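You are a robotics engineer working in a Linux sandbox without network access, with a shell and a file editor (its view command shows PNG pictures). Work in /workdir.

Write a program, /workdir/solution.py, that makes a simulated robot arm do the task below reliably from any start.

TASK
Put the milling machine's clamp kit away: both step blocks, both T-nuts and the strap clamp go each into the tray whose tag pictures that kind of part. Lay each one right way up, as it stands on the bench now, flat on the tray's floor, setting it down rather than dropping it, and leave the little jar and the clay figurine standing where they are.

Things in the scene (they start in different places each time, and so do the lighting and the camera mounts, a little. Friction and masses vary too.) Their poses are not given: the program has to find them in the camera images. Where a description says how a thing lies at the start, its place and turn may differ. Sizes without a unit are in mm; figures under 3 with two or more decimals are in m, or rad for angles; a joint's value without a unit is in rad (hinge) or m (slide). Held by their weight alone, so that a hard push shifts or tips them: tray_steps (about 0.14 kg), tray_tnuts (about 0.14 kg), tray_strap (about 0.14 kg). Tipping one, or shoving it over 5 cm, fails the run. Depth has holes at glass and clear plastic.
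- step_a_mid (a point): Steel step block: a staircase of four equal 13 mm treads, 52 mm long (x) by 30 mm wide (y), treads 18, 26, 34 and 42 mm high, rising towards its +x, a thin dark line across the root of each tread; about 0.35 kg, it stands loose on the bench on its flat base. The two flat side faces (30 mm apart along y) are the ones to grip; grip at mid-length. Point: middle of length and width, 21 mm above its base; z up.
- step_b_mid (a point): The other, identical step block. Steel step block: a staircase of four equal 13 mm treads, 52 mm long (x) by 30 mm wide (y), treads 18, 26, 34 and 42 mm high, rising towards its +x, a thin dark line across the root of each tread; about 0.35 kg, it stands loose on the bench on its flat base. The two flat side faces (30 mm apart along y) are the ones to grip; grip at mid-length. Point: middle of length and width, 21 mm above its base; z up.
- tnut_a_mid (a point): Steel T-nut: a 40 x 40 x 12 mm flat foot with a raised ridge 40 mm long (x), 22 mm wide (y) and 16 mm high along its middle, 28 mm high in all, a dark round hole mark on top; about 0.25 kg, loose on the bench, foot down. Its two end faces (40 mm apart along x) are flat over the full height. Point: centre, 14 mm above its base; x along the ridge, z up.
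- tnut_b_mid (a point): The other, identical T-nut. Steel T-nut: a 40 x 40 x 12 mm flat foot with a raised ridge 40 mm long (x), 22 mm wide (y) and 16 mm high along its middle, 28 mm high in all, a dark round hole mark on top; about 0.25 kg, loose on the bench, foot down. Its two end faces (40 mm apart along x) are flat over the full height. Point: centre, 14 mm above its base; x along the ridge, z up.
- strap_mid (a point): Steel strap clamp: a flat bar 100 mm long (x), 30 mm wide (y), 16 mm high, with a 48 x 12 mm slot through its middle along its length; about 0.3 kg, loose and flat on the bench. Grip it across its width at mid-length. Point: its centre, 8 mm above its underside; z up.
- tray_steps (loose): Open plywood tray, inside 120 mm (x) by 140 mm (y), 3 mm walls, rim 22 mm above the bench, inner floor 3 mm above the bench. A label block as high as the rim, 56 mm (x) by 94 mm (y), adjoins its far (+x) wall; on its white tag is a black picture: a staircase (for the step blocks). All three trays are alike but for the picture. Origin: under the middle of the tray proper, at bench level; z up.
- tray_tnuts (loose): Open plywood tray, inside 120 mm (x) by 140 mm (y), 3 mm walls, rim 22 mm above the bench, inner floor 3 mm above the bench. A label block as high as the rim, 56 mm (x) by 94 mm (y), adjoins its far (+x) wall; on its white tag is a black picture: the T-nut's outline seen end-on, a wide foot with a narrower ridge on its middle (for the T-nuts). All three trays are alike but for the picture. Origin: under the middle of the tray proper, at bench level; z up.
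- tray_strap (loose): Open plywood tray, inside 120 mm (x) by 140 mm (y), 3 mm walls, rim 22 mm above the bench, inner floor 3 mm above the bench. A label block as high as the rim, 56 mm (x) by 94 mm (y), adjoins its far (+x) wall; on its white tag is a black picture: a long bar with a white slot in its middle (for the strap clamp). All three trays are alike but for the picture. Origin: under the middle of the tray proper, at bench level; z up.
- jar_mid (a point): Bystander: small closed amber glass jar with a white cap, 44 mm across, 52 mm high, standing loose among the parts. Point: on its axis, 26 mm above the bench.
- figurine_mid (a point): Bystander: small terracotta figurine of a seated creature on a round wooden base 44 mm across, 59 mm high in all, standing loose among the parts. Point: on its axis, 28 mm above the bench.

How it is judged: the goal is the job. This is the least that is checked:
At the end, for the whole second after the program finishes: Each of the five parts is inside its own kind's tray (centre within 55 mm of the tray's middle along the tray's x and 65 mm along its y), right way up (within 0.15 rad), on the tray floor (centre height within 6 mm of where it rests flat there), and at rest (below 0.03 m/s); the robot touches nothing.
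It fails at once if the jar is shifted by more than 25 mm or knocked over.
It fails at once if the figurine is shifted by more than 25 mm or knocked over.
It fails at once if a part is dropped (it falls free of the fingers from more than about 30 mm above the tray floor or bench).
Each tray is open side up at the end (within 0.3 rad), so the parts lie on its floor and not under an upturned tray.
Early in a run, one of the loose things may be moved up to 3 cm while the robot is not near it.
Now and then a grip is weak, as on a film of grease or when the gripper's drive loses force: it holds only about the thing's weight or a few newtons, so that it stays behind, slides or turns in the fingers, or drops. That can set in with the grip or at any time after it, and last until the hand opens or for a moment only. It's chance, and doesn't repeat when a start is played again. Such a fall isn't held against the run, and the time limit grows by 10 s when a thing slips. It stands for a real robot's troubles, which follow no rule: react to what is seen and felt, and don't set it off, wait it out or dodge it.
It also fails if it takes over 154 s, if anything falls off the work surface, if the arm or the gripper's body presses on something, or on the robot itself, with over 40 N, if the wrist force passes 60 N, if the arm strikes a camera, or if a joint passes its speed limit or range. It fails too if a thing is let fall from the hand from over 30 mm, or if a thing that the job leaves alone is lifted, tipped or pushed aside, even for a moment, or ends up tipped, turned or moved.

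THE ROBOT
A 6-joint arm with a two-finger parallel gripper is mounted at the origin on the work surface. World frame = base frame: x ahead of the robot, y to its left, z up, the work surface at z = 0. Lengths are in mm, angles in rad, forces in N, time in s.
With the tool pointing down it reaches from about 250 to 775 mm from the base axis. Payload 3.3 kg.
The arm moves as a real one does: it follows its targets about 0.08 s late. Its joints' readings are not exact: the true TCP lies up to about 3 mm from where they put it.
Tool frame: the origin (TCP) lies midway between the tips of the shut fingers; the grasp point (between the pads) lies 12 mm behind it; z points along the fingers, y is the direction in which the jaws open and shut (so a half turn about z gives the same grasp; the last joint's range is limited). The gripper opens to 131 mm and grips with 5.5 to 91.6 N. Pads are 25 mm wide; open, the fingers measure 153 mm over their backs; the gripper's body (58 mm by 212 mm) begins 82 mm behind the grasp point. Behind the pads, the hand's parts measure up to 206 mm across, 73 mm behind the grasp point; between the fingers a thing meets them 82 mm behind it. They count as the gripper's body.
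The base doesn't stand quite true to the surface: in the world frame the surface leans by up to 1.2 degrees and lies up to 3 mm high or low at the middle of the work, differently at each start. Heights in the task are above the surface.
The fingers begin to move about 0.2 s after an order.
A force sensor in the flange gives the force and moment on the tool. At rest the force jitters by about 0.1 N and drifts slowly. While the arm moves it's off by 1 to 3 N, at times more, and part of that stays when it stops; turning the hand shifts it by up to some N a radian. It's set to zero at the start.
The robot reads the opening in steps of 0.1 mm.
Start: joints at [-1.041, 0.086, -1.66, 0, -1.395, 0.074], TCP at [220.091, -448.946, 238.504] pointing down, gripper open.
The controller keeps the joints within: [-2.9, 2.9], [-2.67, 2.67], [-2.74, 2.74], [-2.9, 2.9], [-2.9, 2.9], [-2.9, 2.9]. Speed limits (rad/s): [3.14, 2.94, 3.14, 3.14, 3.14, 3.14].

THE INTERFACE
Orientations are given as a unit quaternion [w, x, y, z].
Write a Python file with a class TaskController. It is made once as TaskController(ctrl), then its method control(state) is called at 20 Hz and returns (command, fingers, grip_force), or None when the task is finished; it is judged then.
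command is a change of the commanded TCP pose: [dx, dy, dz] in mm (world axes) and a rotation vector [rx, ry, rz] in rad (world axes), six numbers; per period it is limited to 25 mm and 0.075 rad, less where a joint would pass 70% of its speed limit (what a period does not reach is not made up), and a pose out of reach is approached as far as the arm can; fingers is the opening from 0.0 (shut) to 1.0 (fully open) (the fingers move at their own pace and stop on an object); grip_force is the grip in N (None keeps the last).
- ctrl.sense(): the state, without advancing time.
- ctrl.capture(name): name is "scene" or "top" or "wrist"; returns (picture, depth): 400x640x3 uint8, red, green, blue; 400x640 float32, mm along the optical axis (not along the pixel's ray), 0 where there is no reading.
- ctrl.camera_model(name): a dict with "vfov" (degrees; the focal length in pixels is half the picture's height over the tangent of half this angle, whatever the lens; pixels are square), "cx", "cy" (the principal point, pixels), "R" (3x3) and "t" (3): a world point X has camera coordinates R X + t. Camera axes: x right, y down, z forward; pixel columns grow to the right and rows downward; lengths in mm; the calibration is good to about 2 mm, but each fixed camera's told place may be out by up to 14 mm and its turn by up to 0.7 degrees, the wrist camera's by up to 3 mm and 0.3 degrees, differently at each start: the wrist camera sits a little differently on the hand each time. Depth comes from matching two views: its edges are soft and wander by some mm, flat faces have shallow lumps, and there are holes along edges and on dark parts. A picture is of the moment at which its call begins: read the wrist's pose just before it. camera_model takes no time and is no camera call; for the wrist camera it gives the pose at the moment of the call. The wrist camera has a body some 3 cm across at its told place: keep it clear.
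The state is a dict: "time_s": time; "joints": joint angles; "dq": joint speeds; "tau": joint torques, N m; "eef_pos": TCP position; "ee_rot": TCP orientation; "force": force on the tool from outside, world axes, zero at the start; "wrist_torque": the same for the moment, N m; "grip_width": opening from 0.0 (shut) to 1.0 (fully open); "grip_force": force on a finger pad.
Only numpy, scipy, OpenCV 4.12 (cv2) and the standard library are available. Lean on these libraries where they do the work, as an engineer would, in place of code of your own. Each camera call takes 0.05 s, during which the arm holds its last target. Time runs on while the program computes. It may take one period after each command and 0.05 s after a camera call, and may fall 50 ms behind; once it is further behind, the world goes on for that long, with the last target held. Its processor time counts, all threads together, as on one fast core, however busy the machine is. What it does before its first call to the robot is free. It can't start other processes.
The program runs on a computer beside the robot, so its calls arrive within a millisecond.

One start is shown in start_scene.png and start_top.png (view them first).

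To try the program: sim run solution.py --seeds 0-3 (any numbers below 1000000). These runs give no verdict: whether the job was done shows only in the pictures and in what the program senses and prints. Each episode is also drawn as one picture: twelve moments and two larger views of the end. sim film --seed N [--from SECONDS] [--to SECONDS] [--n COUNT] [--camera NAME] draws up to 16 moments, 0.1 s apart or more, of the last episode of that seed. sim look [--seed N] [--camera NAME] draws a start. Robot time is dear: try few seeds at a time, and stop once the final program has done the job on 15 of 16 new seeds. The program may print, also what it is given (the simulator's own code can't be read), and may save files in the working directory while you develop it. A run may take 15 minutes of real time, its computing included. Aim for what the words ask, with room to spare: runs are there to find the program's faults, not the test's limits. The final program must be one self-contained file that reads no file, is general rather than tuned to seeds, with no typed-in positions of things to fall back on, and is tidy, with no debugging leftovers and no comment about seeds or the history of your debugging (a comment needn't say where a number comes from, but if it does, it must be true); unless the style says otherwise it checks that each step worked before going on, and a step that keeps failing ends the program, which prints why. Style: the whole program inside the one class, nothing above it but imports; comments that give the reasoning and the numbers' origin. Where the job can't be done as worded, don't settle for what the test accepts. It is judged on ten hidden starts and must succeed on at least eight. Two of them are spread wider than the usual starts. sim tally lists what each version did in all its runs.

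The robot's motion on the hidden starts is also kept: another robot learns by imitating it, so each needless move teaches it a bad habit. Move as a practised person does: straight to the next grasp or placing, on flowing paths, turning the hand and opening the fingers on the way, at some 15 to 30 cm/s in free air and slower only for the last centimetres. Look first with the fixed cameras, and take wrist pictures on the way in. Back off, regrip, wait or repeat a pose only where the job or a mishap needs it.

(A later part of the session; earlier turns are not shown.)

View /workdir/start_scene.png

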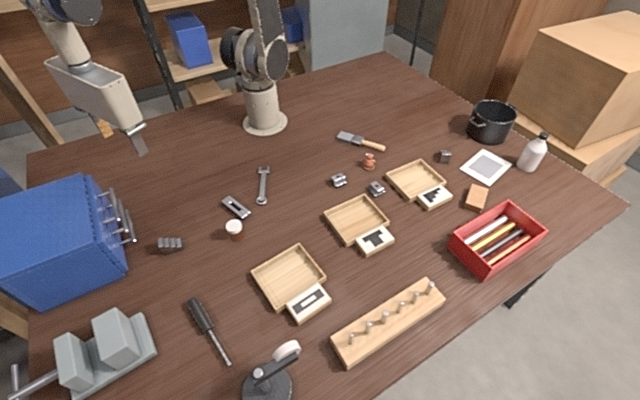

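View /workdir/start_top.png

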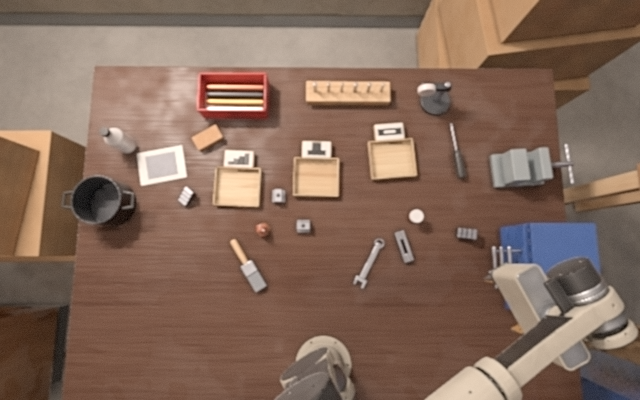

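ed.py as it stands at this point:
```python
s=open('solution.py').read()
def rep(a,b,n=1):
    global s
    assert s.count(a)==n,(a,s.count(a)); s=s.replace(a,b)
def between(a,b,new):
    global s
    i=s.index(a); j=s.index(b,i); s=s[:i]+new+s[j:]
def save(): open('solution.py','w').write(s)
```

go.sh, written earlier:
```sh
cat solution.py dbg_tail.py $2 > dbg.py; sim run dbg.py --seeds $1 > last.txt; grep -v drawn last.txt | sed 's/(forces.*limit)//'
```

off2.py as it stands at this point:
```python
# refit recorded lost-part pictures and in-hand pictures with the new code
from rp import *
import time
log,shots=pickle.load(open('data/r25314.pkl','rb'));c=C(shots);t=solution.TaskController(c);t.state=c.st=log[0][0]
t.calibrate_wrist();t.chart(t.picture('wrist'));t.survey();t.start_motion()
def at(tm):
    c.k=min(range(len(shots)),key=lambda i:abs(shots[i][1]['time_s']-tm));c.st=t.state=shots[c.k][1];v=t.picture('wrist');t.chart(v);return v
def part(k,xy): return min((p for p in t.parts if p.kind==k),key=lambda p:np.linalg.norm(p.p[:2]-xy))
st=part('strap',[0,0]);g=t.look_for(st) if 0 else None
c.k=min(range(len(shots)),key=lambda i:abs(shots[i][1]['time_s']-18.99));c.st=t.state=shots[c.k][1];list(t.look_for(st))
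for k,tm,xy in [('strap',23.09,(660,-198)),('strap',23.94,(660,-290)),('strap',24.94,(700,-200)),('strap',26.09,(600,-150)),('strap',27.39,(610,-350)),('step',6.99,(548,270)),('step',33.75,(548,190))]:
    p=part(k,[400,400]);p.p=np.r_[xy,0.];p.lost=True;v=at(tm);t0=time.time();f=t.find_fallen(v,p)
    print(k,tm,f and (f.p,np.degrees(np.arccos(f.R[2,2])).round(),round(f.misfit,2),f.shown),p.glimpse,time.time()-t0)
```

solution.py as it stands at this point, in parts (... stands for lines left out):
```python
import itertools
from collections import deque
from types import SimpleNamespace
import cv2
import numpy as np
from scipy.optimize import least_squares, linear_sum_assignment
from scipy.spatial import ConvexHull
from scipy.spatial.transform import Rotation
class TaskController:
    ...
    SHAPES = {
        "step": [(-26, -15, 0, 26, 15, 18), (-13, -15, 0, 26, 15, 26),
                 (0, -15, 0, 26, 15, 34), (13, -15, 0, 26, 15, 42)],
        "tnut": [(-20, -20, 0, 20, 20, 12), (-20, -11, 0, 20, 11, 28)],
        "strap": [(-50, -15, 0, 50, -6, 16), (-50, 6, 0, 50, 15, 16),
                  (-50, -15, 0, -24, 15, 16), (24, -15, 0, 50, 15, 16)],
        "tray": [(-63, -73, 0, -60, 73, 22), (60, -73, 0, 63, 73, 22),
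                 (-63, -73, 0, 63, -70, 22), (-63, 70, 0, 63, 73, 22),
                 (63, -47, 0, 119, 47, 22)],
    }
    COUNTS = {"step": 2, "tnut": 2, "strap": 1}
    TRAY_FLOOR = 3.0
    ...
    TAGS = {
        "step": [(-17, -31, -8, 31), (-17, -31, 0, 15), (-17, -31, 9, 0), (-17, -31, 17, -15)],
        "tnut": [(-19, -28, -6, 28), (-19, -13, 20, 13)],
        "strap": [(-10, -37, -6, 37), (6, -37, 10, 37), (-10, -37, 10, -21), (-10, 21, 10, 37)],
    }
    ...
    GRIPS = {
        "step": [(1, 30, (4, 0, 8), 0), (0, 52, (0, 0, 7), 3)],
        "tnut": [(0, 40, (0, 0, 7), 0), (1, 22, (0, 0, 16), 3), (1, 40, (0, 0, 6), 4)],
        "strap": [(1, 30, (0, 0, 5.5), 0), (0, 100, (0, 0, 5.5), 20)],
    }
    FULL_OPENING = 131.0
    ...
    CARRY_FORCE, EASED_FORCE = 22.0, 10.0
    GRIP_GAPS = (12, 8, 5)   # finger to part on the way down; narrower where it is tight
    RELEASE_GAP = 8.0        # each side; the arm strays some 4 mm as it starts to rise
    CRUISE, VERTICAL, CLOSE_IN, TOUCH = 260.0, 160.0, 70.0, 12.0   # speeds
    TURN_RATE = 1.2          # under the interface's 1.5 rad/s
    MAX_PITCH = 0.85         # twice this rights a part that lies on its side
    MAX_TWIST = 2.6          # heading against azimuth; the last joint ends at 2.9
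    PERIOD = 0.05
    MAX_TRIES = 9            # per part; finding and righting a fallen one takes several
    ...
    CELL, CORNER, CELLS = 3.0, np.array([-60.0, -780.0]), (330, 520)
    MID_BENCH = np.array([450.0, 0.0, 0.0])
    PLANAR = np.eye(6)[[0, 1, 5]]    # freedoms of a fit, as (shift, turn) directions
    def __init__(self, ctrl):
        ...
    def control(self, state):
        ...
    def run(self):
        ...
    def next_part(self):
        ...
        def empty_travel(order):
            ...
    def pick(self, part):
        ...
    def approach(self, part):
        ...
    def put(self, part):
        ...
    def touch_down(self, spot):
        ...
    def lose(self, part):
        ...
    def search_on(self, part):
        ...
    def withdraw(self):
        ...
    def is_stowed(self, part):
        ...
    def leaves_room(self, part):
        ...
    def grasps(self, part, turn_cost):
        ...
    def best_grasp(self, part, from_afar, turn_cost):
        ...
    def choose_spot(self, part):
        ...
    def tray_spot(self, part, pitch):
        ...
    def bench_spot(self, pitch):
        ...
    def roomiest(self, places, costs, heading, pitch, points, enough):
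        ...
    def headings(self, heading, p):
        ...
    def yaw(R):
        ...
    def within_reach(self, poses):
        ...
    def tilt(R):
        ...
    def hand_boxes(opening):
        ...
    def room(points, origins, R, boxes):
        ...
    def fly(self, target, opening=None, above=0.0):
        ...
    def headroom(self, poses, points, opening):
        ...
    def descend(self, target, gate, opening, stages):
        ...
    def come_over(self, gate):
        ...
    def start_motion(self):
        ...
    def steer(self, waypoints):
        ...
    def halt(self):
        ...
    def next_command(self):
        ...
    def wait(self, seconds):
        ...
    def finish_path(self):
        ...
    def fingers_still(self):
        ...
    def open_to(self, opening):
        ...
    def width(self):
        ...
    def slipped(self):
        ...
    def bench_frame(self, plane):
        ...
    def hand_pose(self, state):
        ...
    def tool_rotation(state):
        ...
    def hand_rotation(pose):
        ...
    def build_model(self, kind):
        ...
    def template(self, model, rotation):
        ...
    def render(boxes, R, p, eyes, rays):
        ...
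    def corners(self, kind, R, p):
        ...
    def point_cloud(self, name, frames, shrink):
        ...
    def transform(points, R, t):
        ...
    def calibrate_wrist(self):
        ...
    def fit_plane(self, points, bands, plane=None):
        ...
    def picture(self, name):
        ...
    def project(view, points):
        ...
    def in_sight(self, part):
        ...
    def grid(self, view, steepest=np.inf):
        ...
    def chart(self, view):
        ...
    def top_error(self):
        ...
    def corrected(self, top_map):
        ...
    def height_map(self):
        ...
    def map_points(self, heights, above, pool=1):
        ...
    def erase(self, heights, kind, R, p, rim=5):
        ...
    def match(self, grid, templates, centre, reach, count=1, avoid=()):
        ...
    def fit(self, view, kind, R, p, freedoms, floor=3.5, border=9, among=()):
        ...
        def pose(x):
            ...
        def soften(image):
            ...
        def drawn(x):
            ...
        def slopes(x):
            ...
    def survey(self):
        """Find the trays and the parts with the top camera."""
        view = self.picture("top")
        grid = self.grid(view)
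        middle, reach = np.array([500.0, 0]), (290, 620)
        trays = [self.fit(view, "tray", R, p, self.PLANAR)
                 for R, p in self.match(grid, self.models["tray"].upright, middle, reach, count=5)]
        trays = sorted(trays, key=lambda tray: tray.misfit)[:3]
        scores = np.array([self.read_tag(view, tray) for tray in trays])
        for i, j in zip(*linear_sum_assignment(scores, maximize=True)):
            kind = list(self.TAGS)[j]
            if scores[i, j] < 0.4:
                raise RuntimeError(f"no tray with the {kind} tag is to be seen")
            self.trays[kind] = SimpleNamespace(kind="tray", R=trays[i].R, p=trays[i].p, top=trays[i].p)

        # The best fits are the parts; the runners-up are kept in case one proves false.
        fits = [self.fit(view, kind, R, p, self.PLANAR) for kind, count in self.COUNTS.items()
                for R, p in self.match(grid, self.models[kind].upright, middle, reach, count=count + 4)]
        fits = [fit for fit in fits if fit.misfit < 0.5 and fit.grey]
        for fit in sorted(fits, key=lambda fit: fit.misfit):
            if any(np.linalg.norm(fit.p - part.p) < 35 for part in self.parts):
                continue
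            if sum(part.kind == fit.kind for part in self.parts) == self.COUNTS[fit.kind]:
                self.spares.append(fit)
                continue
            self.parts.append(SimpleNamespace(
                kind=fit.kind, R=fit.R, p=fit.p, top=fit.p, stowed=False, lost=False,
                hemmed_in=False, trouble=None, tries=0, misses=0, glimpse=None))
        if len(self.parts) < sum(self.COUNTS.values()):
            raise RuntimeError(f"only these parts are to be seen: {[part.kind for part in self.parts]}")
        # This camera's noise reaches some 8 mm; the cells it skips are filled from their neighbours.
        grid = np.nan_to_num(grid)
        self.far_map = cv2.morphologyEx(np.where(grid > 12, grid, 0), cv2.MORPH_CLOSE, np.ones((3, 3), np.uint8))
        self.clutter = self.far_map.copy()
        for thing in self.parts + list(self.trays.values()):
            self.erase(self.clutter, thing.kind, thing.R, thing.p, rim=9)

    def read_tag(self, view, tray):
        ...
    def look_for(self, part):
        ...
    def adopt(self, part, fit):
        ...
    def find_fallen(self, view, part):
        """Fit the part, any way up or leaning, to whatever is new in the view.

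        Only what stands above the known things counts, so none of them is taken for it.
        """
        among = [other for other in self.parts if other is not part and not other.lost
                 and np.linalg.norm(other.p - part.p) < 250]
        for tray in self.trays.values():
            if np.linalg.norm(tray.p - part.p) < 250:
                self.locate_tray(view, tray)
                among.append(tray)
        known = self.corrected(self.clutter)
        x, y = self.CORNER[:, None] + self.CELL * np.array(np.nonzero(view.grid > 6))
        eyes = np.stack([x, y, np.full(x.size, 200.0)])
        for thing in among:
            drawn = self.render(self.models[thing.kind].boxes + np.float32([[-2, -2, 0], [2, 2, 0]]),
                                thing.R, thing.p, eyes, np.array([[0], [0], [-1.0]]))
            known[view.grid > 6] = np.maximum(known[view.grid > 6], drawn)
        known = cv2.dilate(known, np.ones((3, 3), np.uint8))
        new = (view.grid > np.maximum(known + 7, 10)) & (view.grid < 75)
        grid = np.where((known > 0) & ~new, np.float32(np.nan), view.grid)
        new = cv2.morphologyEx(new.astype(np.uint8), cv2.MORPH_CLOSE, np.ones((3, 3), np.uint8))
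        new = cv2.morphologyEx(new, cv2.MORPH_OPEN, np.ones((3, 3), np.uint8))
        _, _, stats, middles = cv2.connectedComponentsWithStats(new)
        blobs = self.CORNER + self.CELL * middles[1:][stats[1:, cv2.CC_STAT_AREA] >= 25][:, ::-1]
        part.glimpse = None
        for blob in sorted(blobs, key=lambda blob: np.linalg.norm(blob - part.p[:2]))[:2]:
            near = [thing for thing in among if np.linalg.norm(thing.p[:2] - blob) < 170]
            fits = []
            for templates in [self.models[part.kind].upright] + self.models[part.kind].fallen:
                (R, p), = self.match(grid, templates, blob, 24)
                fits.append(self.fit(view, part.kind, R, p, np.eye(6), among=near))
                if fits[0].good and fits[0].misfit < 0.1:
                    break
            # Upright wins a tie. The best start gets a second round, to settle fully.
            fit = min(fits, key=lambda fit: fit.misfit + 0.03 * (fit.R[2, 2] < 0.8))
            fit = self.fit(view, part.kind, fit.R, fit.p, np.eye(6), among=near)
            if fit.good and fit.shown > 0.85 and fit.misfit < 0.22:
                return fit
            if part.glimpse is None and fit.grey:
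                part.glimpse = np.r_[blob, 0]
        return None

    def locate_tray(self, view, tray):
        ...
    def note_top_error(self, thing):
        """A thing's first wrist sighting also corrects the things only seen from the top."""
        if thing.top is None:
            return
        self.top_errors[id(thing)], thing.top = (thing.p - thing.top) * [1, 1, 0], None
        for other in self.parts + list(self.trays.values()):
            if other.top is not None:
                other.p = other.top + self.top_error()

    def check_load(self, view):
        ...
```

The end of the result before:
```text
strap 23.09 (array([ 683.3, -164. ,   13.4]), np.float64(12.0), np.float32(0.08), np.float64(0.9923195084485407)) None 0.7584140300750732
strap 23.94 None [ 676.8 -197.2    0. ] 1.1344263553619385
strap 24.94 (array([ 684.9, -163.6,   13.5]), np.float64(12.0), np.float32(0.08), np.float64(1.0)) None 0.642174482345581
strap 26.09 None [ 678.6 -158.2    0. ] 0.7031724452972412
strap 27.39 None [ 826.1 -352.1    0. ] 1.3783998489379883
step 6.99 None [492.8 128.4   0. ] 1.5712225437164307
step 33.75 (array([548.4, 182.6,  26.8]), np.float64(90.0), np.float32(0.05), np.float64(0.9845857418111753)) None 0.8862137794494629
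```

```bash
cd /workdir; cat >> off2.py <<'E'
f0=t.fit
def f1(*a,**k):
    r=f0(*a,**k);print(a[1],a[3],r.p,np.degrees(np.arccos(r.R[2,2])).round(),round(float(r.misfit),2),round(r.shown,2),r.grey);return r
t.fit=f1;p.p=np.array([548,270,0.]);v=at(6.99);t.find_fallen(v,p)
E
OMP_NUM_THREADS=1 python3 off2.py | tail -30
```

```text
strap 23.09 (array([ 683.3, -164. ,   13.4]), np.float64(12.0), np.float32(0.08), np.float64(0.9923195084485407)) None 0.5488641262054443
strap 23.94 None [ 676.8 -197.2    0. ] 1.1488044261932373
strap 24.94 (array([ 684.9, -163.6,   13.5]), np.float64(12.0), np.float32(0.08), np.float64(1.0)) None 0.6896660327911377
strap 26.09 None [ 678.6 -158.2    0. ] 0.6987869739532471
strap 27.39 None [ 826.1 -352.1    0. ] 1.0839738845825195
step 6.99 None [492.8 128.4   0. ] 1.3886418342590332
step 33.75 (array([548.4, 182.6,  26.8]), np.float64(90.0), np.float32(0.05), np.float64(0.9845857418111753)) None 0.7957973480224609
tray [552.4 294.    0. ] [553.9 294.8   0. ] 0.0 0.12 0.93 True
step [543. 276.   0.] [542.4 269.7   5.8] 22.0 0.21 0.99 True
step [543.6 293.7  26. ] [547.1 295.   26.5] 104.0 0.42 0.99 True
step [541.9 280.8  29. ] [547.7 286.4  28.2] 127.0 0.4 0.99 True
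step [539.9 247.3  15. ] [538.7 253.1  11.6] 88.0 0.69 1.0 True
step [543. 276.  42.] [544.7 286.2  30.6] 144.0 0.49 1.0 True
step [525.7 276.6  15. ] [523.9 281.5  17.1] 90.0 0.52 1.0 True
step [536.4 252.3  26. ] [536.4 254.5  29.1] 90.0 0.05 0.99 True
step [544.8 289.   12.5] [534.  275.8   6.1] 25.0 0.31 0.99 True
step [539.2 268.7  12.5] [541.9 270.1   6.6] 21.0 0.21 1.0 True
step [536.  281.4   7.7] [535.4 276.5   7.8] 26.0 0.29 0.99 True
step [553.6 275.2   7.7] [543.1 271.3   7.2] 20.0 0.22 0.99 True
step [536.4 254.5  29.1] [536.3 254.6  29.2] 89.0 0.05 0.99 True
```

```bash
cd /workdir; python3 - <<'E'
s=open('off2.py').read()
i=s.index("for k,tm,xy"); j=s.index("f0=t.fit")
a,b,c=s[:i],s[i:j],s[j:].replace("t.fit=f1;p.p=np.array([548,270,0.]);v=at(6.99);t.find_fallen(v,p)","")
open('off3.py','w').write(a+c+b.replace("    p=part(","    t.fit=f1 if tm<7 else f0\n    p=part("))
E
OMP_NUM_THREADS=1 python3 off3.py | tail -34|head -22
```

```text
strap 23.09 (array([ 683.3, -164. ,   13.4]), np.float64(12.0), np.float32(0.08), np.float64(0.9923195084485407)) None 0.5488791465759277
strap 23.94 None [ 676.8 -197.2    0. ] 0.9017949104309082
strap 24.94 (array([ 684.9, -163.6,   13.5]), np.float64(12.0), np.float32(0.08), np.float64(1.0)) None 0.4849071502685547
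strap 26.09 None [ 678.6 -158.2    0. ] 0.5356526374816895
strap 27.39 None [ 826.1 -352.1    0. ] 1.1785223484039307
tray [552.4 294.    0. ] [553.9 294.8   0. ] 0.0 0.12 0.93 True
tray [ 636.4 -237.     0. ] [ 636.4 -237.     0. ] 0.0 inf 0.0 False
tray [ 682.7 -193.6    0. ] [ 682.7 -193.6    0. ] 0.0 inf 0.0 False
step [498. 129.   0.] [507.7 138.2 -11.5] 29.0 0.44 0.78 True
step [499.5 135.2  26. ] [491.8 118.2  15.2] 172.0 0.38 0.51 True
step [500.4 133.1  29. ] [500.7 132.8  14.8] 175.0 0.35 0.85 True
step [486.2 100.9  15. ] [486.6 101.8  -0.9] 89.0 0.32 0.47 True
step [486. 114.  42.] [493.9 114.4  16.8] 171.0 0.43 0.4 True
step [486.1  97.3  15. ] [487.3  99.6  -1.8] 85.0 0.33 0.43 True
step [475.9 112.5  26. ] [484.2 115.6  -9. ] 38.0 0.49 0.63 True
step [488.1 116.8  12.5] [490.  116.4  -8.4] 24.0 0.39 0.3 True
step [488.2 109.7  12.5] [493.4 122.6 -10.2] 12.0 0.46 0.41 True
step [492.  131.3   7.7] [483.6 130.3  -6. ] 57.0 0.5 0.48 True
step [496.3 118.9   7.7] [494.2 124.1 -10.4] 17.0 0.44 0.44 True
step [486.6 101.8  -0.9] [486.9 101.9  -0.7] 89.0 0.32 0.46 True
step [537. 162.   0.] [524.8 154.3 -12.4] 28.0 0.41 0.97 True
step [559.1 178.5  26. ] [560.1 183.2  -4.2] 110.0 0.44 0.98 True
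```

```bash
cd /workdir; python3 - <<'E'
from ed import *
rep("""            if other.top is not None:
""","""            if other.top is not None and not other.lost:
""")
rep('kind="tray", R=trays[i].R, p=trays[i].p, top=trays[i].p)','kind="tray", R=trays[i].R, p=trays[i].p, top=trays[i].p, lost=False)')
rep("        part.glimpse = None\n","        blobs = blobs[np.linalg.norm(blobs - part.p[:2], axis=1) < 180]\n        part.glimpse = None\n")
rep("            if fit.good and fit.shown > 0.85 and fit.misfit < 0.22:","            sunk = self.corners(part.kind, fit.R, fit.p)[:, 2].min() < -5\n            if fit.good and fit.shown > 0.85 and fit.misfit < 0.22 and not sunk:")
save()
E
sh go.sh 7-9 drop.py
```

```text
seed 7: ran (61.33 s, 0.62 s of it while the program computed)
  peaks : {'wrist_N': 10.37, 'joint_speed': 0.53}
  printed:
    /workdir/data/r27741
    6.3 s, step: slipped from the fingers
    15.3 s, step: not yet flat in its tray
    25.6 s, strap: slipped from the fingers
    32.8 s, step: slipped from the fingers
    37.9 s, step: slipped from the fingers
    47.2 s, step: not yet flat in its tray
    53.5 s, tnut: slipped from the fingers
    58.8 s, tnut: slipped from the fingers
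    All five parts were seen lying flat in their trays.
seed 8: ran (49.38 s, 0.38 s of it while the program computed)
  peaks : {'wrist_N': 16.77, 'joint_speed': 0.45}
  printed:
    /workdir/data/r27742
    4.2 s, step: slipped from the fingers
    14.7 s, step: not yet flat in its tray
    20.3 s, step: not yet flat in its tray
    24.7 s, step: not yet flat in its tray
    29.2 s, step: not yet flat in its tray
    33.8 s, step: not yet flat in its tray
    38.3 s, step: not yet flat in its tray
    42.8 s, step: not yet flat in its tray
    47.2 s, step: not yet flat in its tray
    Stopped at 48.1 s: gave up on a step: not yet flat in its tray
seed 9: stopped at 66.10 s: the program stopped with an error, or used up its computing time (66.1 s, 1.0 s of it while the program computed)
  peaks : {'wrist_N': 17.28, 'joint_speed': 0.55}
  printed:
    Traceback (most recent call last):
      File "/workdir/dbg.py", line 1218, in control
        r=super().control(st)
      File "/workdir/dbg.py", line 1208, in control
        f='/workdir/data/r%d'%os.getpid(); pickle.dump((s.log,s.ctrl.shots),open(f+'.pkl','wb'));
                                           ~~~~~~~~~~~^^^^^^^^^^^^^^^^^^^^^^^^^^^^^^^^^^^^^^^^^^
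    OSError: [Errno 27] File too large
    /workdir/data/r27744
    4.4 s, strap: slipped from the fingers
    8.4 s, strap: the grip missed
    14.5 s, tnut: slipped from the fingers
    18.1 s, step: slipped from the fingers
    22.4 s, step: slipped from the fingers
    28.1 s, step: not yet flat in its tray
    34.1 s, step: not yet flat in its tray
    40.4 s, step: not yet flat in its tray
    45.8 s, step: not yet flat in its tray
    59.7 s, step: slipped from the fingers
    64.9 s, tnut: slipped from the fingers
    All five parts were seen lying flat in their trays.
3 run
```

```bash
cd /workdir; wc -l solution.py; F='!/ fit .* m0\.[3-9]| fit .*minf| fit .* m[1-9]|slow|fit tray/'; awk "$F" data/r27742.txt | awk '$1>4 && $1<26' | cut -c1-130; echo; awk "$F" data/r27744.txt | awk '$1>4 && $1<58' | cut -c1-130;  python3 pl.py data/r27742.pkl 3 26; sim film --seed 9 --from 22 --to 54 --n 16 --camera wrist
```

View /workdir/pics/b.png

```text
1172 solution.py
5.08 fit step 6 [ 531.6 -218.6    1.6] d [0.6 6.4 1.6] yaw 97 tilt 12.0 m0.15 g1 s1.00 21ms
5.08 fit step 6 [ 524.7 -192.2   20. ] d [-5.7  9.1 -6. ] yaw -50 tilt 110.2 m0.20 g1 s1.00 16ms
5.08 fit step 6 [ 533.8 -225.3   31.7] d [-2.1  4.6  2.8] yaw 97 tilt 147.4 m0.05 g1 s1.00 16ms
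5.08 fit step 6 [ 534.  -224.4   33. ] d [-0.  -5.4 -9. ] yaw -83 tilt 148.7 m0.08 g1 s1.00 20ms
5.08 fit step 6 [ 545.9 -219.6   23.2] d [0.7 6.  8.2] yaw 87 tilt 110.9 m0.28 g1 s1.00 15ms
5.08 fit step 6 [ 527.7 -201.6   23.3] d [-2.6 -0.3 -2.7] yaw 176 tilt 92.7 m0.28 g1 s1.00 20ms
5.08 fit step 6 [ 529.8 -213.4    9.7] d [-3.5  1.3 -2.8] yaw 97 tilt 24.9 m0.24 g1 s1.00 16ms
5.08 fit step 6 [ 533.6 -217.4    1.3] d [-5.1  3.8 -6.4] yaw 95 tilt 12.7 m0.18 g1 s1.00 15ms
5.08 fit step 6 [ 525.6 -222.2    2.2] d [ 1.6  2.2 -5.5] yaw 117 tilt 25.4 m0.22 g1 s1.00 23ms
5.08 fit step 6 [ 533.8 -225.3   31.7] d [ 0. -0. -0.] yaw 97 tilt 147.4 m0.06 g1 s1.00 12ms
5.08 grasp step (array([ 531.7, -209. ,   22.9,   -1.4,    0.8]), 54) turn 0.02 topd [-21.7  26.5  31.7]
8.03 spot [ 501.7 -329.3   37.3   -1.4   -0.8] [ -80.  -121.3   37.3] pitch -0.85
11.38 fit step 4 [17.3  1.3 93.4] d [-0.1  1.3 -0.1] yaw 180 tilt 98.9 m0.07 g1 s0.75 11ms
11.53 spot [ 321.7 -149.6   37.3   -1.4   -0.8] [-242.8   74.1   37.3] pitch -0.85
14.28 touch True [ 0.  -0.2 -1.5] [ 0.2 -0.3  1.7]
16.83 fit step 6 [ 322.1 -155.7    0.3] d [1.1 0.3 0.3] yaw -81 tilt 1.3 m0.08 g1 s1.00 20ms
16.83 fit step 6 [ 322.  -156.2    0.4] d [-0.1 -0.4  0.1] yaw -81 tilt 1.1 m0.08 g1 s1.00 27ms
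16.83 grasp step (array([ 322.6, -160.1,    8.4,   -1.4,    0. ]), 54) turn 0.03 topd [ -0.6   0.1 -18. ]
18.38 spot [ 323.2 -164.1    8.    -1.4    0. ] [-242.6   59.5    8. ] pitch 0.00
18.88 fit step 4 [-2.5  0.1 91.6] d [ 1.5  0.1 -0.4] yaw 0 tilt 0.0 m0.07 g1 s0.83 15ms
19.03 spot [ 323.9 -168.     8.    -1.4    0. ] [-242.4   55.5    8. ] pitch 0.00
19.88 touch True [ 0.3 -0.2  1.3] [-2.7  2.9  9.7]
20.28 fit step 6 [ 323.9 -164.5    0.4] d [ 0.3 -0.2 -0.9] yaw -81 tilt 1.1 m0.05 g1 s0.93 20ms
21.33 fit step 6 [ 325.2 -163.8    0.4] d [1.2 1.2 0.4] yaw -81 tilt 1.2 m0.07 g1 s0.99 35ms
21.33 fit step 6 [ 325.2 -163.3    0.5] d [0.1 0.5 0.1] yaw -81 tilt 1.7 m0.06 g1 s0.99 20ms
21.33 grasp step (array([ 325.9, -167.3,    8.5,   -1.4,    0. ]), 54) turn 0.00 topd [1.3 1.2 0.1]
22.78 spot [ 326.5 -171.2    8.    -1.4    0. ] [-240.    52.1    8. ] pitch 0.00
23.28 fit step 4 [-2.2  0.6 91.8] d [ 1.8  0.6 -0.2] yaw -0 tilt 2.3 m0.09 g1 s0.81 11ms
23.43 spot [ 327.1 -175.2    8.    -1.4    0. ] [-239.8   48.1    8. ] pitch 0.00
24.28 touch True [ 0.4 -0.2  1.4] [-1.4  3.6 15.1]
24.68 fit step 6 [ 326.9 -171.1    0.2] d [ 0.   0.3 -1.2] yaw -80 tilt 2.3 m0.06 g1 s0.91 18ms
25.73 fit step 6 [ 328.4 -170.1    0.6] d [1.4 0.9 0.6] yaw -79 tilt 2.7 m0.08 g1 s1.00 20ms
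25.73 fit step 6 [ 329.  -170.4    0.4] d [ 0.7 -0.3 -0.2] yaw -79 tilt 3.9 m0.08 g1 s0.99 15ms
25.73 grasp step (array([ 329.8, -174.3,    8.4,   -1.4,    0. ]), 54) turn 0.03 topd [2.1 0.7 0.2]

5.25 fit strap 6 [ 549.6 -196.6   14.3] d [ 0.2 -5.7  2.1] yaw 93 tilt 12.1 m0.08 g1 s1.00 28ms
5.25 fit strap 6 [ 549.6 -196.6   14.3] d [ 0.2 -5.7  2.1] yaw -87 tilt 12.1 m0.08 g1 s1.00 28ms
5.25 fit strap 6 [ 549.6 -196.6   14.3] d [-0. -0.  0.] yaw 93 tilt 12.1 m0.08 g1 s1.00 8ms
5.25 grasp strap (array([ 549.6, -195.4,   19.6,    0.1,    0. ]), 124) turn 1.75 topd [-36.6 -20.9  14.3]
9.46 fit strap 6 [ 548.3 -177.3    3.3] d [-0.7 11.7  3.3] yaw 92 tilt 1.8 m0.09 g1 s1.00 15ms
9.46 fit strap 6 [ 548.4 -177.2    3.5] d [0.1 0.  0.2] yaw 92 tilt 1.8 m0.11 g1 s1.00 11ms
9.46 plan tnut (array([ 435.3, -417.9,    7. ,   -1.3,    0. ]), 64) turn -1.37 topd [0. 0. 0.]
10.86 fit tnut 3 [ 436.1 -415.8    0. ] d [1.1 1.2 0. ] yaw 11 tilt 0.0 m0.06 g1 s1.00 15ms
10.86 grasp tnut (array([ 436.1, -415.8,    7. ,   -1.4,    0. ]), 64) turn -0.05 topd [0.8 2.1 0. ]
11.96 spot [606.5  57.8  10.   -1.4   0. ] [ -0. -34.  10.] pitch 0.00
15.31 fit tnut 6 [597.6  64.4   3.4] d [-2.4  1.4  3.4] yaw 31 tilt 2.7 m0.06 g1 s1.00 20ms
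15.31 fit tnut 6 [597.6  64.4   3.4] d [-0. -0. -0.] yaw 31 tilt 2.7 m0.06 g1 s1.00 7ms
15.31 plan step (array([445.3, -61.7,   8. ,  -0.4,   0. ]), 54) turn 1.03 topd [0. 0. 0.]
16.41 fit step 3 [434.4 -41.    0. ] d [-0.6  1.   0. ] yaw 157 tilt 0.0 m0.07 g1 s0.99 20ms
16.41 grasp step (array([430.7, -39.4,   8. ,  -0.4,   0. ]), 54) turn 0.01 topd [-14.6  22.3   0. ]
17.56 spot [515.4 237.6  11.   -1.5   0. ] [  0. -30.  11.] pitch 0.00
18.81 fit step 6 [431.8 -40.6   0.3] d [-0.2  1.4  0.3] yaw 158 tilt 0.8 m0.06 g1 s0.99 32ms
18.81 fit step 6 [431.8 -40.6   0.3] d [0. 0. 0.] yaw 158 tilt 0.8 m0.06 g1 s0.99 7ms
18.81 grasp step (array([428.1, -39.1,   8.3,  -0.4,   0. ]), 54) turn 0.08 topd [ 3.  -1.3  0.3]
20.43 spot [515.4 237.6  11.   -1.5   0. ] [  0. -30.  11.] pitch 0.00
23.27 fit step 6 [497.5 234.6   9.1] d [-12.5   3.6   9.1] yaw 158 tilt 23.0 m0.10 g1 s0.98 35ms
23.27 fit step 6 [497.3 234.7   9.1] d [-0.2  0.1 -0.1] yaw 160 tilt 24.0 m0.09 g1 s0.98 28ms
23.27 grasp step (array([496.9, 234.9,  18. ,  -0.4,   0. ]), 40) turn 1.15 topd [-12.5   5.    9.1]
25.18 spot [513.4 234.9  11.   -1.5   0.4] [ -0. -30.  11.] pitch 0.42
26.43 fit step 4 [ 0.7  0.1 90.8] d [ 0.3  0.1 -0.2] yaw -180 tilt 23.5 m0.11 g1 s0.75 12ms
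26.57 spot [512.6 234.5  11.   -1.5   0.4] [  0. -30.  11.] pitch 0.42
27.68 touch True [-1.  -0.2 10.5] [-2.8  1.8 17.8]
29.57 fit step 6 [513.7 224.7  10.2] d [ 0.7 14.7 10.2] yaw 94 tilt 26.5 m0.10 g1 s0.98 35ms
29.57 fit step 6 [509.3 244.7  28.7] d [-0.   2.   2.7] yaw -83 tilt 115.9 m0.25 g1 s0.98 27ms
29.57 fit step 6 [514.  209.1  35. ] d [-0.9  0.9  6. ] yaw 98 tilt 143.2 m0.27 g1 s0.99 28ms
29.57 fit step 6 [514.6 209.1  33.8] d [  1.6 -15.9  -8.2] yaw -89 tilt 135.2 m0.25 g1 s0.97 36ms
29.57 fit step 6 [510.6 235.8  31.2] d [-1.7  2.1  5.2] yaw 149 tilt 92.8 m0.09 g1 s0.99 27ms
29.57 fit step 6 [513.3 224.7   9. ] d [-1.4 15.7 -3.6] yaw 95 tilt 25.8 m0.10 g1 s0.98 31ms
29.57 fit step 6 [508.7 223.8  10.3] d [-3.6 -2.5 -2.2] yaw 100 tilt 27.1 m0.11 g1 s0.99 23ms
29.57 fit step 6 [514.3 218.9   8.7] d [-5.9  7.8  1. ] yaw 94 tilt 12.9 m0.15 g1 s0.98 31ms
29.57 fit step 6 [508.4 223.8   9.8] d [-0.6 16.2  2.1] yaw 104 tilt 28.4 m0.15 g1 s0.99 35ms
29.57 fit step 6 [513.9 224.7   9.9] d [ 0.5 -0.   1. ] yaw 94 tilt 26.7 m0.09 g1 s0.99 15ms
29.57 grasp step (array([513.7, 224.7,  18.9,  -1.5,   0. ]), 54) turn -0.00 topd [ 2.  -5.6 -3.6]
31.26 spot [513.  233.8  11.   -1.5   0.5] [  0. -30.  11.] pitch 0.47
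32.36 fit step 4 [ 1.4  0.1 90.8] d [ 1.5  0.1 -0.3] yaw 180 tilt 25.0 m0.14 g1 s0.76 11ms
32.51 spot [513.4 231.1  11.   -1.5   0.5] [  0. -30.  11.] pitch 0.47
33.61 touch True [-0.5 -1.5  9.4] [-6.   1.  16.8]
34.01 fit step 6 [508.8 217.9  10. ] d [-4.5 -7.6 -2.4] yaw 115 tilt 21.8 m0.25 g1 s0.92 31ms
35.61 fit step 6 [516.6 214.8   7.7] d [3.6 7.8 7.7] yaw 91 tilt 11.3 m0.18 g1 s1.00 31ms
35.61 fit step 6 [512.4 241.6  30.3] d [0.  1.9 4.3] yaw -92 tilt 114.4 m0.22 g1 s1.00 23ms
35.61 fit step 6 [514.5 207.1  37.2] d [-3.4  4.9  8.3] yaw 98 tilt 145.8 m0.26 g1 s1.00 31ms
35.61 fit step 6 [511.4 233.3  32.6] d [-1.   2.6  6.6] yaw 125 tilt 94.7 m0.13 g1 s1.00 20ms
35.61 fit step 6 [515.6 219.1   9.9] d [-2.2 13.  -2.6] yaw 97 tilt 17.1 m0.16 g1 s1.00 24ms
35.61 fit step 6 [512.7 222.1  11. ] d [-2.6  1.9 -1.5] yaw 96 tilt 28.3 m0.13 g1 s1.00 19ms
35.61 fit step 6 [515.4 219.   10.5] d [-7.9 10.8  2.8] yaw 90 tilt 18.2 m0.15 g1 s1.00 35ms
35.61 fit step 6 [509.1 221.2  10.6] d [ 0.1 16.6  2.9] yaw 103 tilt 27.8 m0.14 g1 s1.00 36ms
35.61 fit step 6 [512.6 222.5  11.2] d [-0.   0.4  0.2] yaw 96 tilt 28.8 m0.12 g1 s1.00 14ms
35.61 grasp step (array([513.1, 222.3,  20.1,  -1.4,   0. ]), 54) turn 0.03 topd [3.8 4.6 1.2]
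37.23 spot [513.8 231.   11.   -1.5   0.5] [ -0. -30.  11.] pitch 0.50
38.38 fit step 4 [ 0.2  0.1 90.4] d [ 0.5  0.1 -0.6] yaw 180 tilt 27.8 m0.19 g1 s0.76 15ms
38.38 fit step 4 [-0.9  0.8 88.7] d [-0.6  0.8  5.6] yaw 180 tilt 32.9 m0.23 g1 s0.81 23ms
38.38 fit step 4 [ 9.9 -0.3 88.1] d [ 5.1 -0.3  3.7] yaw 180 tilt 2.3 m0.15 g1 s0.79 27ms
38.53 spot [513.3 235.7  15.9  -1.5   0. ] [  0.3 -23.8  15.9] pitch 0.00
39.98 touch True [-0.6  0.1  4.7] [-1.9 -1.7 11.2]
40.38 fit step 6 [514.5 229.5   6.9] d [ 1.2  3.6 -1.8] yaw 95 tilt 11.9 m0.16 g1 s0.96 15ms
41.43 fit step 6 [514.  232.2   9.8] d [ 1.  10.2  9.8] yaw 94 tilt 14.3 m0.13 g1 s0.99 27ms
41.43 fit step 6 [510.2 257.1  28.9] d [0.8 2.4 2.9] yaw -88 tilt 116.8 m0.21 g1 s0.99 28ms
41.43 fit step 6 [514.  223.3  36.3] d [-0.9  3.2  7.4] yaw 98 tilt 145.1 m0.26 g1 s0.99 23ms
41.43 fit step 6 [515.  221.2  37.7] d [  2.  -12.8  -4.3] yaw -84 tilt 131.7 m0.12 g1 s0.99 36ms
41.43 fit step 6 [509.  247.2  31. ] d [-3.3  1.5  5. ] yaw 167 tilt 92.5 m0.10 g1 s0.99 27ms
41.43 fit step 6 [511.  236.4  11.2] d [-1.2  1.1 -1.4] yaw 98 tilt 26.8 m0.11 g1 s0.99 27ms
41.43 fit step 6 [513.6 236.5  10.1] d [-6.7 13.4  2.4] yaw 95 tilt 27.0 m0.10 g1 s0.99 40ms
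41.43 fit step 6 [508.5 236.3  10.8] d [-0.5 16.7  3.1] yaw 103 tilt 28.5 m0.13 g1 s0.99 40ms
41.43 fit step 6 [511.7 236.1  10.5] d [-1.9 -0.5  0.4] yaw 96 tilt 25.8 m0.10 g1 s0.99 28ms
41.43 grasp step (array([512.1, 236.3,  19.4,  -1.4,   0. ]), 54) turn 0.03 topd [-2.8  6.6  3.6]
43.08 spot [513.4 229.9  11.   -1.5   0.4] [ -0. -30.  11.] pitch 0.45
44.13 fit step 4 [ 1.   0.1 90.2] d [ 0.9  0.1 -0.9] yaw 180 tilt 24.9 m0.12 g1 s0.76 19ms
44.28 spot [514.1 229.1  11.   -1.4   0.4] [ -0. -30.  11.] pitch 0.45
45.38 touch True [-0.6 -1.  11. ] [-1.7  0.4 15. ]
45.78 fit step 6 [512.7 216.4   9. ] d [-1.3 -7.7 -5. ] yaw 101 tilt 20.0 m0.22 g1 s0.94 34ms
47.33 fit step 6 [516.1 215.2   9.4] d [-2.9  8.2  9.4] yaw 96 tilt 13.6 m0.14 g1 s1.00 32ms
47.33 fit step 6 [508.3 239.8  31. ] d [-4.   0.1  5. ] yaw -64 tilt 120.8 m0.23 g1 s1.00 31ms
47.33 fit step 6 [516.5 203.   34.2] d [-1.4  0.8  5.2] yaw 100 tilt 133.0 m0.24 g1 s1.00 19ms
47.33 fit step 6 [517.3 205.3  38.7] d [ 1.3 -7.7 -3.3] yaw -82 tilt 132.2 m0.15 g1 s0.99 28ms
47.33 fit step 6 [512.7 231.9  31.4] d [0.4 1.2 5.4] yaw 119 tilt 93.0 m0.08 g1 s1.00 15ms
47.33 fit step 6 [514.5 219.5  10.3] d [-3.3 13.5 -2.2] yaw 99 tilt 24.1 m0.12 g1 s0.99 27ms
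47.33 fit step 6 [512.8 220.8  11. ] d [-2.4  0.5 -1.5] yaw 99 tilt 30.2 m0.12 g1 s1.00 24ms
47.33 fit step 6 [515.7 218.4  11.3] d [-10.9  10.6   3.6] yaw 97 tilt 17.3 m0.14 g1 s1.00 31ms
47.33 fit step 6 [510.  219.2  10. ] d [ 1.  14.6  2.3] yaw 105 tilt 27.3 m0.13 g1 s1.00 31ms
47.33 fit step 6 [512.7 232.1  31.9] d [-0.   0.2  0.5] yaw 117 tilt 93.8 m0.09 g1 s0.99 19ms
47.33 grasp step (array([514.6, 219.5,  27.1,  -1.4,  -0.8]), 54) turn 0.04 topd [-0.  15.6 22.9]
50.20 spot [507.7 289.   16.   -1.5   0.8] [-0. 30. 16.] pitch 0.82
53.40 fit step 4 [-8.7  0.1 93.3] d [ 3.6  0.1 -0.8] yaw 0 tilt 41.8 m0.06 g1 s0.79 23ms
53.55 spot [506.7 290.3  13.8  -1.5   0.7] [-0.1 32.  13.8] pitch 0.73
55.25 touch True [-0.1 -0.6  3. ] [-1.1  1.6  4. ]
55.65 fit step 6 [506.3 291.9   3.2] d [-0.2  0.3 -2.8] yaw -83 tilt 2.7 m0.08 g1 s0.98 20ms
55.70 plan step (array([379.2, 330.4,   8. ,  -1.5,   0. ]), 54) turn -0.07 topd [0. 0. 0.]
57.30 fit step 3 [376.1 332.8   0. ] d [-1.9 -0.2  0. ] yaw -86 tilt 0.0 m0.05 g1 s1.00 12ms
57.30 grasp step (array([376.4, 328.8,   8. ,  -1.5,   0. ]), 54) turn 0.04 topd [-2.9 -1.6  0. ]
picture: /workdir/pics/part_2_9.png
```

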